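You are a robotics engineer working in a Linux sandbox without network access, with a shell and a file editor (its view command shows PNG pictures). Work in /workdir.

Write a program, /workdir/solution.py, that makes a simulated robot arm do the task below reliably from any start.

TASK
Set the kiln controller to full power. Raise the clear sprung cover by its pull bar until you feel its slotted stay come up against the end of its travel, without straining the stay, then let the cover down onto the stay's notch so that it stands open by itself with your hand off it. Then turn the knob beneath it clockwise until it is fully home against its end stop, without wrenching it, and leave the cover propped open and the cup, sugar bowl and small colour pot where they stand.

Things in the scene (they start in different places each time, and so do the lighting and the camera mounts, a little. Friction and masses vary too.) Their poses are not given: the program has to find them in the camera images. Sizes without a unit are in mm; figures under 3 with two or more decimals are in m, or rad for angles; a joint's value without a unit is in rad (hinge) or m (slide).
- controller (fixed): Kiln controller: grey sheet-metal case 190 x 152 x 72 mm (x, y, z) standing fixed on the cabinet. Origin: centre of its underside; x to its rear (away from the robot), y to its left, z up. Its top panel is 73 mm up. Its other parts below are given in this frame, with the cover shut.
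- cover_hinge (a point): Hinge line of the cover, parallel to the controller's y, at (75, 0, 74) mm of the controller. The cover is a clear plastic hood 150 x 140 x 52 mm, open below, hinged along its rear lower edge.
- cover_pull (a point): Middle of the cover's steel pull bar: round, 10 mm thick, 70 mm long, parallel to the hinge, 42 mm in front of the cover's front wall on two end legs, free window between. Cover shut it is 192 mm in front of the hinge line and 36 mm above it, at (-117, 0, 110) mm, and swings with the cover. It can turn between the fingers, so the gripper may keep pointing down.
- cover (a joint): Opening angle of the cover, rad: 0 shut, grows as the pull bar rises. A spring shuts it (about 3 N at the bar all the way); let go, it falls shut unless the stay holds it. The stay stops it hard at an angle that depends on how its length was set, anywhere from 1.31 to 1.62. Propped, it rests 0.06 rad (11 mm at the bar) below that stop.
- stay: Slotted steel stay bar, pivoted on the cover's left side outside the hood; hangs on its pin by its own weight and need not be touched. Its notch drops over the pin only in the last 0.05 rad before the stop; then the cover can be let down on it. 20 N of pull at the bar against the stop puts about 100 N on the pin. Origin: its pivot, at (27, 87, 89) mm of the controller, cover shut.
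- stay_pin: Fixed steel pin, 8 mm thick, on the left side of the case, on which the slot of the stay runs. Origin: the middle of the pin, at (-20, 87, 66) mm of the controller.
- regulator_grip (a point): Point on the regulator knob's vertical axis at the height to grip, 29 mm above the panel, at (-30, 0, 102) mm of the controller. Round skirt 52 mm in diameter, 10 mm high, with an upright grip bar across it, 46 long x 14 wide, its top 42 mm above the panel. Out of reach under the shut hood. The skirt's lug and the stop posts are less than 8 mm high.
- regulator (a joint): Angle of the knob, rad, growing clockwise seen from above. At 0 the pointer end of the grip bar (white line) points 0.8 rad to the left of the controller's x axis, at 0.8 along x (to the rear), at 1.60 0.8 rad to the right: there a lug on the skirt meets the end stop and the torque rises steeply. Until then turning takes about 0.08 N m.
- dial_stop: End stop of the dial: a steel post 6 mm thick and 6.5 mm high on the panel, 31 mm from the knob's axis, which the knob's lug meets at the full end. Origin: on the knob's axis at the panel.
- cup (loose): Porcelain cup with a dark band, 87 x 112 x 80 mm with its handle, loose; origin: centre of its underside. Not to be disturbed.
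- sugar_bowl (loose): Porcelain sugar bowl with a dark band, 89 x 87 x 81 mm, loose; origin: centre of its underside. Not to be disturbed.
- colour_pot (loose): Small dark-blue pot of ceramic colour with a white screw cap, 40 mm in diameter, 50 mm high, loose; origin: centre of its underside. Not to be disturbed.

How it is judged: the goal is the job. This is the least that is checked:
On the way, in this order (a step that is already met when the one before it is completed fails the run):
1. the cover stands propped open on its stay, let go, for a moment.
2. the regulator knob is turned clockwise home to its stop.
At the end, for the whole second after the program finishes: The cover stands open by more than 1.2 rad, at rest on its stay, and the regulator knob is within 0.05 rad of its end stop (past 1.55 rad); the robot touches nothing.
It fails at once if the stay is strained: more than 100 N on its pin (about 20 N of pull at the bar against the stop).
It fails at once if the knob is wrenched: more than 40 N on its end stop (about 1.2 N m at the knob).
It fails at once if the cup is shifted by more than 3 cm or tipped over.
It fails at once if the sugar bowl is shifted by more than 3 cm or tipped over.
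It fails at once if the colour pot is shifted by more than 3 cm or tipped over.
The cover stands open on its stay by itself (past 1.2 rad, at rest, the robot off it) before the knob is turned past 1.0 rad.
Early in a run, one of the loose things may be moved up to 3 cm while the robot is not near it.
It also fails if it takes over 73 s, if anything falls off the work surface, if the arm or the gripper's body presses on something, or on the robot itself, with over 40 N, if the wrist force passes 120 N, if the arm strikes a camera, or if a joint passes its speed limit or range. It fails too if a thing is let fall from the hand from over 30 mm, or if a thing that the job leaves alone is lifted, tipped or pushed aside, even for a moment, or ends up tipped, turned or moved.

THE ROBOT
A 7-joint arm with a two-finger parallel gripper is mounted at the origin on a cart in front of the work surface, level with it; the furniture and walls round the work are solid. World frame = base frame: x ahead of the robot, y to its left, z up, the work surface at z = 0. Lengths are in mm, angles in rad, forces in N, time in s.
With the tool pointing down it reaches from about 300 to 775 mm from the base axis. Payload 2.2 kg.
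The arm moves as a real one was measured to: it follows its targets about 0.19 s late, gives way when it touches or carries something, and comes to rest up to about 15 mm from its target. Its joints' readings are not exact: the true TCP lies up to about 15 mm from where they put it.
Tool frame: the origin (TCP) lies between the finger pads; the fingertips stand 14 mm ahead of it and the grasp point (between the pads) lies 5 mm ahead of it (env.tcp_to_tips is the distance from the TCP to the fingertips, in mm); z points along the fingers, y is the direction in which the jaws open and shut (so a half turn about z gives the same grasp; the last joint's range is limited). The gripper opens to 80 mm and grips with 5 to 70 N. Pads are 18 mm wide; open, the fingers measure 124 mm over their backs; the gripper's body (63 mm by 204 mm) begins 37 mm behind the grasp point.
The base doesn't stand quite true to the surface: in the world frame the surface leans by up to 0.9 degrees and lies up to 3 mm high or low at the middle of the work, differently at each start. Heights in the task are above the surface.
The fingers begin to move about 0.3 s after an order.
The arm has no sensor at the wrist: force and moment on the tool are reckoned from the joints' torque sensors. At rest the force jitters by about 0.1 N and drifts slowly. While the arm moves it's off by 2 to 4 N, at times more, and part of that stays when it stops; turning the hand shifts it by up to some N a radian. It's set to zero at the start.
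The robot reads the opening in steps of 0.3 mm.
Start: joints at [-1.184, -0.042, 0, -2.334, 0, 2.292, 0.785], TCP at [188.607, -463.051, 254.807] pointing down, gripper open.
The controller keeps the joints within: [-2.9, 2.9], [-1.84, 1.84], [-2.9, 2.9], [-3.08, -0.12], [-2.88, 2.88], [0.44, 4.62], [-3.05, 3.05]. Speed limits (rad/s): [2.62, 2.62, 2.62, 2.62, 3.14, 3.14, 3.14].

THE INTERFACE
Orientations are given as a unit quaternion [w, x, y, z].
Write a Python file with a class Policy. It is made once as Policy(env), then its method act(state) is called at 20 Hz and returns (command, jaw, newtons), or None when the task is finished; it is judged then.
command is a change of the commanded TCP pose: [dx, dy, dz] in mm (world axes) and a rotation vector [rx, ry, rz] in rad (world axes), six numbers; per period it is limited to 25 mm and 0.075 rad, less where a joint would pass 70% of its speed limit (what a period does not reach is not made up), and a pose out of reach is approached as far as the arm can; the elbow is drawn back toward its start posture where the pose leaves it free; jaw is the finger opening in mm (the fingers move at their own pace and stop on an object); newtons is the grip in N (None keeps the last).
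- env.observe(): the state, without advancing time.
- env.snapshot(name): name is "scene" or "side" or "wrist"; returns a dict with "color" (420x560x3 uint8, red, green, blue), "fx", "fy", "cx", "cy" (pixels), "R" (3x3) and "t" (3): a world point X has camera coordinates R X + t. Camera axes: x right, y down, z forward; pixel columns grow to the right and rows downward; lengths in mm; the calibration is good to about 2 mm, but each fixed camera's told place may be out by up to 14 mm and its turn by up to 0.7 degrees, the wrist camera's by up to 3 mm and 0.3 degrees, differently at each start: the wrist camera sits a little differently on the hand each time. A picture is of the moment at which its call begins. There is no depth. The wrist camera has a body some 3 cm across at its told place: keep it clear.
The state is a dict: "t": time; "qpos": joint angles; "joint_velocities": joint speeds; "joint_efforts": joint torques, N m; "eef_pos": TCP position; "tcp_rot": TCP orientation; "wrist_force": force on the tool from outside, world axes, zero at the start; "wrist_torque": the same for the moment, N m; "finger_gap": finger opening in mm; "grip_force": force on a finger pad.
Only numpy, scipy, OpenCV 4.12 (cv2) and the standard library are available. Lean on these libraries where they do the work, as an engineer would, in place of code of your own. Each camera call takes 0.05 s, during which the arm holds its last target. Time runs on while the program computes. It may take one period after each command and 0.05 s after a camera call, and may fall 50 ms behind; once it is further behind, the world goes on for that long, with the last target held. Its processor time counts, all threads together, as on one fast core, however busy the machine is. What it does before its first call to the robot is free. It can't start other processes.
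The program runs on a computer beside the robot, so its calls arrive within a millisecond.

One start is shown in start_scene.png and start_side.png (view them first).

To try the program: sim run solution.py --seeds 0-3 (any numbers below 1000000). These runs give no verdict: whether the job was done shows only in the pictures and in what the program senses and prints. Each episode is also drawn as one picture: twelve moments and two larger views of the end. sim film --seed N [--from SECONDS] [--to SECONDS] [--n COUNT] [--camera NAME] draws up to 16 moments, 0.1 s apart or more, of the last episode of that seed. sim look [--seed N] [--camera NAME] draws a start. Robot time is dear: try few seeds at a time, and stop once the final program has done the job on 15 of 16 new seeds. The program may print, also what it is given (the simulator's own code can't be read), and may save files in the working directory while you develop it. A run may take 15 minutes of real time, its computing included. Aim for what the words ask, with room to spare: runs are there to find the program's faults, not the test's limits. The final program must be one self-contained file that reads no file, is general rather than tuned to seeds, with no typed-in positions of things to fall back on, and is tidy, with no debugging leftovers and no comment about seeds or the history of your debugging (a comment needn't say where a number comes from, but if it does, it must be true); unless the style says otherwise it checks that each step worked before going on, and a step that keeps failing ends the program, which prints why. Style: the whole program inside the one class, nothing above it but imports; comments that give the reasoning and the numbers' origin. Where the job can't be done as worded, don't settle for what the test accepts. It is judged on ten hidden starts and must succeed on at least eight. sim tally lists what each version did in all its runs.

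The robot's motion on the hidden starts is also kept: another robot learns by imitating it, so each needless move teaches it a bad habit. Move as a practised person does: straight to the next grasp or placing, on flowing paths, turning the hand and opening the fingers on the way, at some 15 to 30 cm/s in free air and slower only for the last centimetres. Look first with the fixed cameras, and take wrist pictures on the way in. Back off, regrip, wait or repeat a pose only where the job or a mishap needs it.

View /workdir/start_scene.png

View /workdir/start_side.png

```bash
cd /workdir; ls -la; sim --help; sim run --help; sim look --help; sim film --help; nproc; python3 -c "import cv2,scipy,numpy;print(cv2.__version__,scipy.__version__,numpy.__version__)"
```

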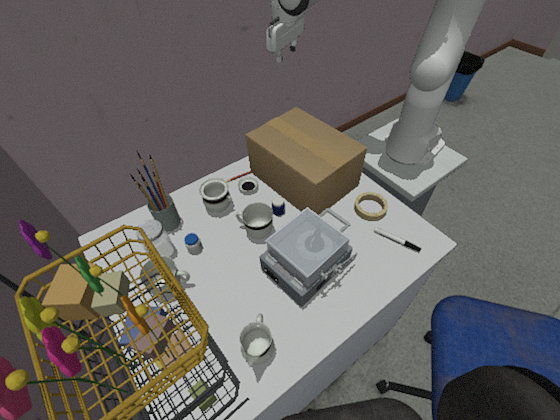

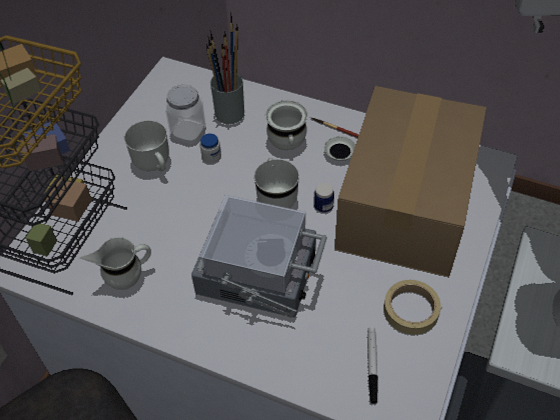

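```text
total 776
drwxr-xr-x  3 agent agent   4096 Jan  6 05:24 .
drwxr-xr-x 23 root  root    4096 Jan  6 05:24 ..
drwxr-xr-x  2 agent agent   4096 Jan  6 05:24 pics
-rw-r--r--  1 agent agent 429602 Jan  1  1970 start_scene.png
-rw-r--r--  1 agent agent 350182 Jan  1  1970 start_side.png
usage: sim [-h] {run,look,film,tally} ...

positional arguments:
  {run,look,film,tally}

options:
  -h, --help            show this help message and exit
usage: sim run [-h] [--seeds SEEDS] [--film] program

positional arguments:
  program

options:
  -h, --help     show this help message and exit
  --seeds SEEDS
  --film
usage: sim look [-h] [--seed SEED] [--camera CAMERA]

options:
  -h, --help       show this help message and exit
  --seed SEED
  --camera CAMERA
usage: sim film [-h] [--seed SEED] [--from START] [--to STOP] [--n N]
                [--camera CAMERA]

options:
  -h, --help       show this help message and exit
  --seed SEED
  --from START
  --to STOP
  --n N
  --camera CAMERA
4
4.12.0 1.16.1 2.3.5
```

```bash
cd /workdir; for s in 0 1 2 3; do sim look --seed $s; done; sim look --seed 0 --camera wrist; ls pics; sim tally
```

```text
picture: /workdir/pics/look_1.png
picture: /workdir/pics/look_2.png
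picture: /workdir/pics/look_3.png
picture: /workdir/pics/look_4.png
picture: /workdir/pics/look_5.png
look_1.png
look_2.png
look_3.png
look_4.png
look_5.png
no runs yet
```

View /workdir/pics/look_1.png

View /workdir/pics/look_2.png

View /workdir/pics/look_3.png

View /workdir/pics/look_5.png

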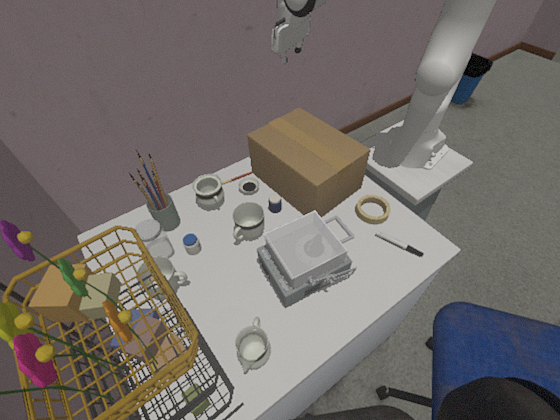

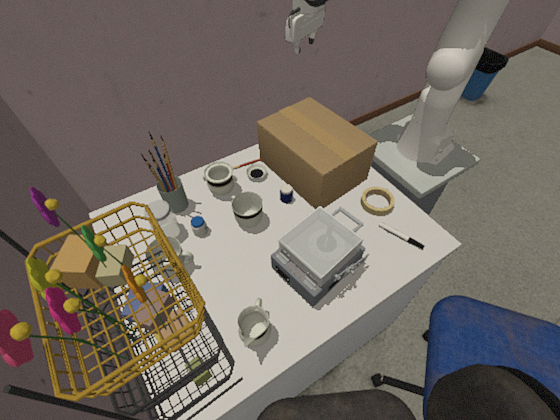

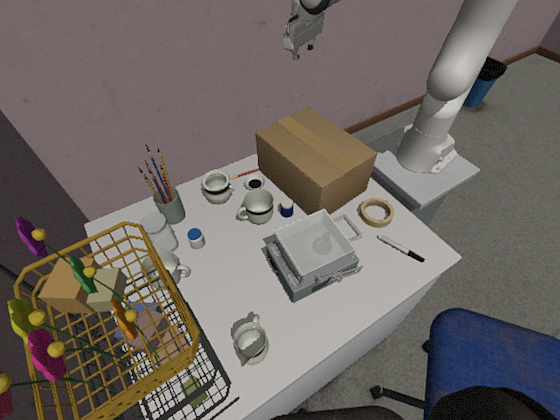

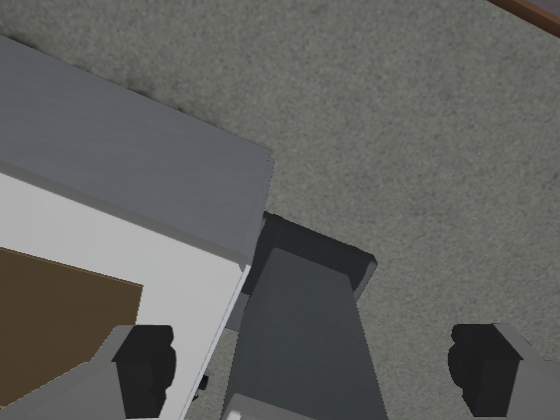

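```bash
cd /workdir; mkdir -p data; cat > probe0.py <<'E'
import numpy as np, pickle, time, os
class Policy:
    def __init__(s, env):
        s.env=env
        d={n:env.snapshot(n) for n in ("scene","side","wrist")}
        d['state']=env.observe()
        k=len([f for f in os.listdir('/workdir/data') if f.startswith('s0_')])
        pickle.dump(d,open('/workdir/data/s0_%d_%d.pkl'%(k,os.getpid()),'wb'))
        np.set_printoptions(precision=3,suppress=True)
        print(d['state'], env.tcp_to_tips, [a for a in dir(env) if not a.startswith('_')])
        for n in ("scene","side","wrist"):
            c=d[n]; print(n,c['fx'],c['fy'],c['cx'],c['cy'],-np.array(c['R']).T@c['t'],c['R'])
    def act(s,st): return None
E
sim run probe0.py --seeds 0-1; ls data
```

```text
seed 0: ran (1.45 s)
  peaks (forces smoothed over 0.04 s; joint_speed as a share of its limit): {'wrist_N': 0.07, 'joint_speed': 0.0}
  printed:
    {'t': 0.15, 'qpos': array([-1.184, -0.04 ,  0.   , -2.337, -0.   ,  2.292,  0.785]), 'joint_velocities': array([-0.002,  0.   , -0.001,  0.   ,  0.   , -0.001, -0.002]), 'joint_efforts': array([ -0.082, -26.973,  -0.094,  21.23 ,   0.519,   2.326,   0.047]), 'eef_pos': array([ 188.206, -462.065,  252.928]), 'tcp_rot': array([-0.001,  0.83 , -0.558, -0.002]), 'wrist_force': array([ 0.033, -0.003,  0.041]), 'wrist_torque': array([ 0.002, -0.003, -0.004]), 'grip_force': 0.0, 'finger_gap': 80.58000000000001} 13.6 ['IKError', 'observe', 'snapshot', 'tcp_to_tips']
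    scene 313.8069995483075 313.8069995483075 285.07380726001327 211.93076289199905 [862.524 448.155 754.325] [[-0.809  0.588 -0.   ]
     [ 0.456  0.626 -0.632]
     [-0.372 -0.512 -0.775]]
    side 713.5657782693941 713.5657782693941 283.8821608168603 196.33416302048798 [ 215.37   786.266 1108.388] [[-0.917 -0.399 -0.008]
     [-0.304  0.71  -0.635]
     [ 0.259 -0.58  -0.772]]
    wrist 375.5273173108946 375.5273173108946 288.2708655248445 213.531932709909 [ 221.066 -524.928  330.704] [[-0.926 -0.376  0.   ]
     [-0.356  0.875  0.328]
     [-0.123  0.304 -0.945]]
seed 1: ran (1.45 s)
  peaks (forces smoothed over 0.04 s; joint_speed as a share of its limit): {'wrist_N': 0.07, 'joint_speed': 0.0}
  printed:
    {'t': 0.15, 'qpos': array([-1.184, -0.04 ,  0.   , -2.337, -0.   ,  2.292,  0.785]), 'joint_velocities': array([ 0.001, -0.003, -0.   ,  0.   ,  0.002,  0.001,  0.001]), 'joint_efforts': array([  0.39 , -27.092,   0.282,  21.205,   0.422,   2.475,   0.082]), 'eef_pos': array([ 188.204, -462.062,  252.931]), 'tcp_rot': array([-0.001,  0.83 , -0.558, -0.002]), 'wrist_force': array([-0.002, -0.139, -0.086]), 'wrist_torque': array([-0.008, -0.002, -0.009]), 'grip_force': 0.0, 'finger_gap': 80.58000000000001} 13.6 ['IKError', 'observe', 'snapshot', 'tcp_to_tips']
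    scene 313.8069995483075 313.8069995483075 285.07380726001327 211.93076289199905 [891.161 475.769 738.793] [[-0.84   0.543  0.011]
     [ 0.421  0.664 -0.618]
     [-0.343 -0.514 -0.786]]
    side 713.5657782693941 713.5657782693941 283.8821608168603 196.33416302048798 [ 246.87   800.578 1126.778] [[-0.926 -0.376  0.011]
     [-0.298  0.715 -0.632]
     [ 0.23  -0.589 -0.775]]
    wrist 375.5273173108946 375.5273173108946 288.2708655248445 213.531932709909 [ 221.066 -524.925  330.709] [[-0.926 -0.376  0.   ]
     [-0.356  0.875  0.328]
     [-0.123  0.304 -0.945]]
2 run
s0_0_944.pkl
s0_1_945.pkl
```

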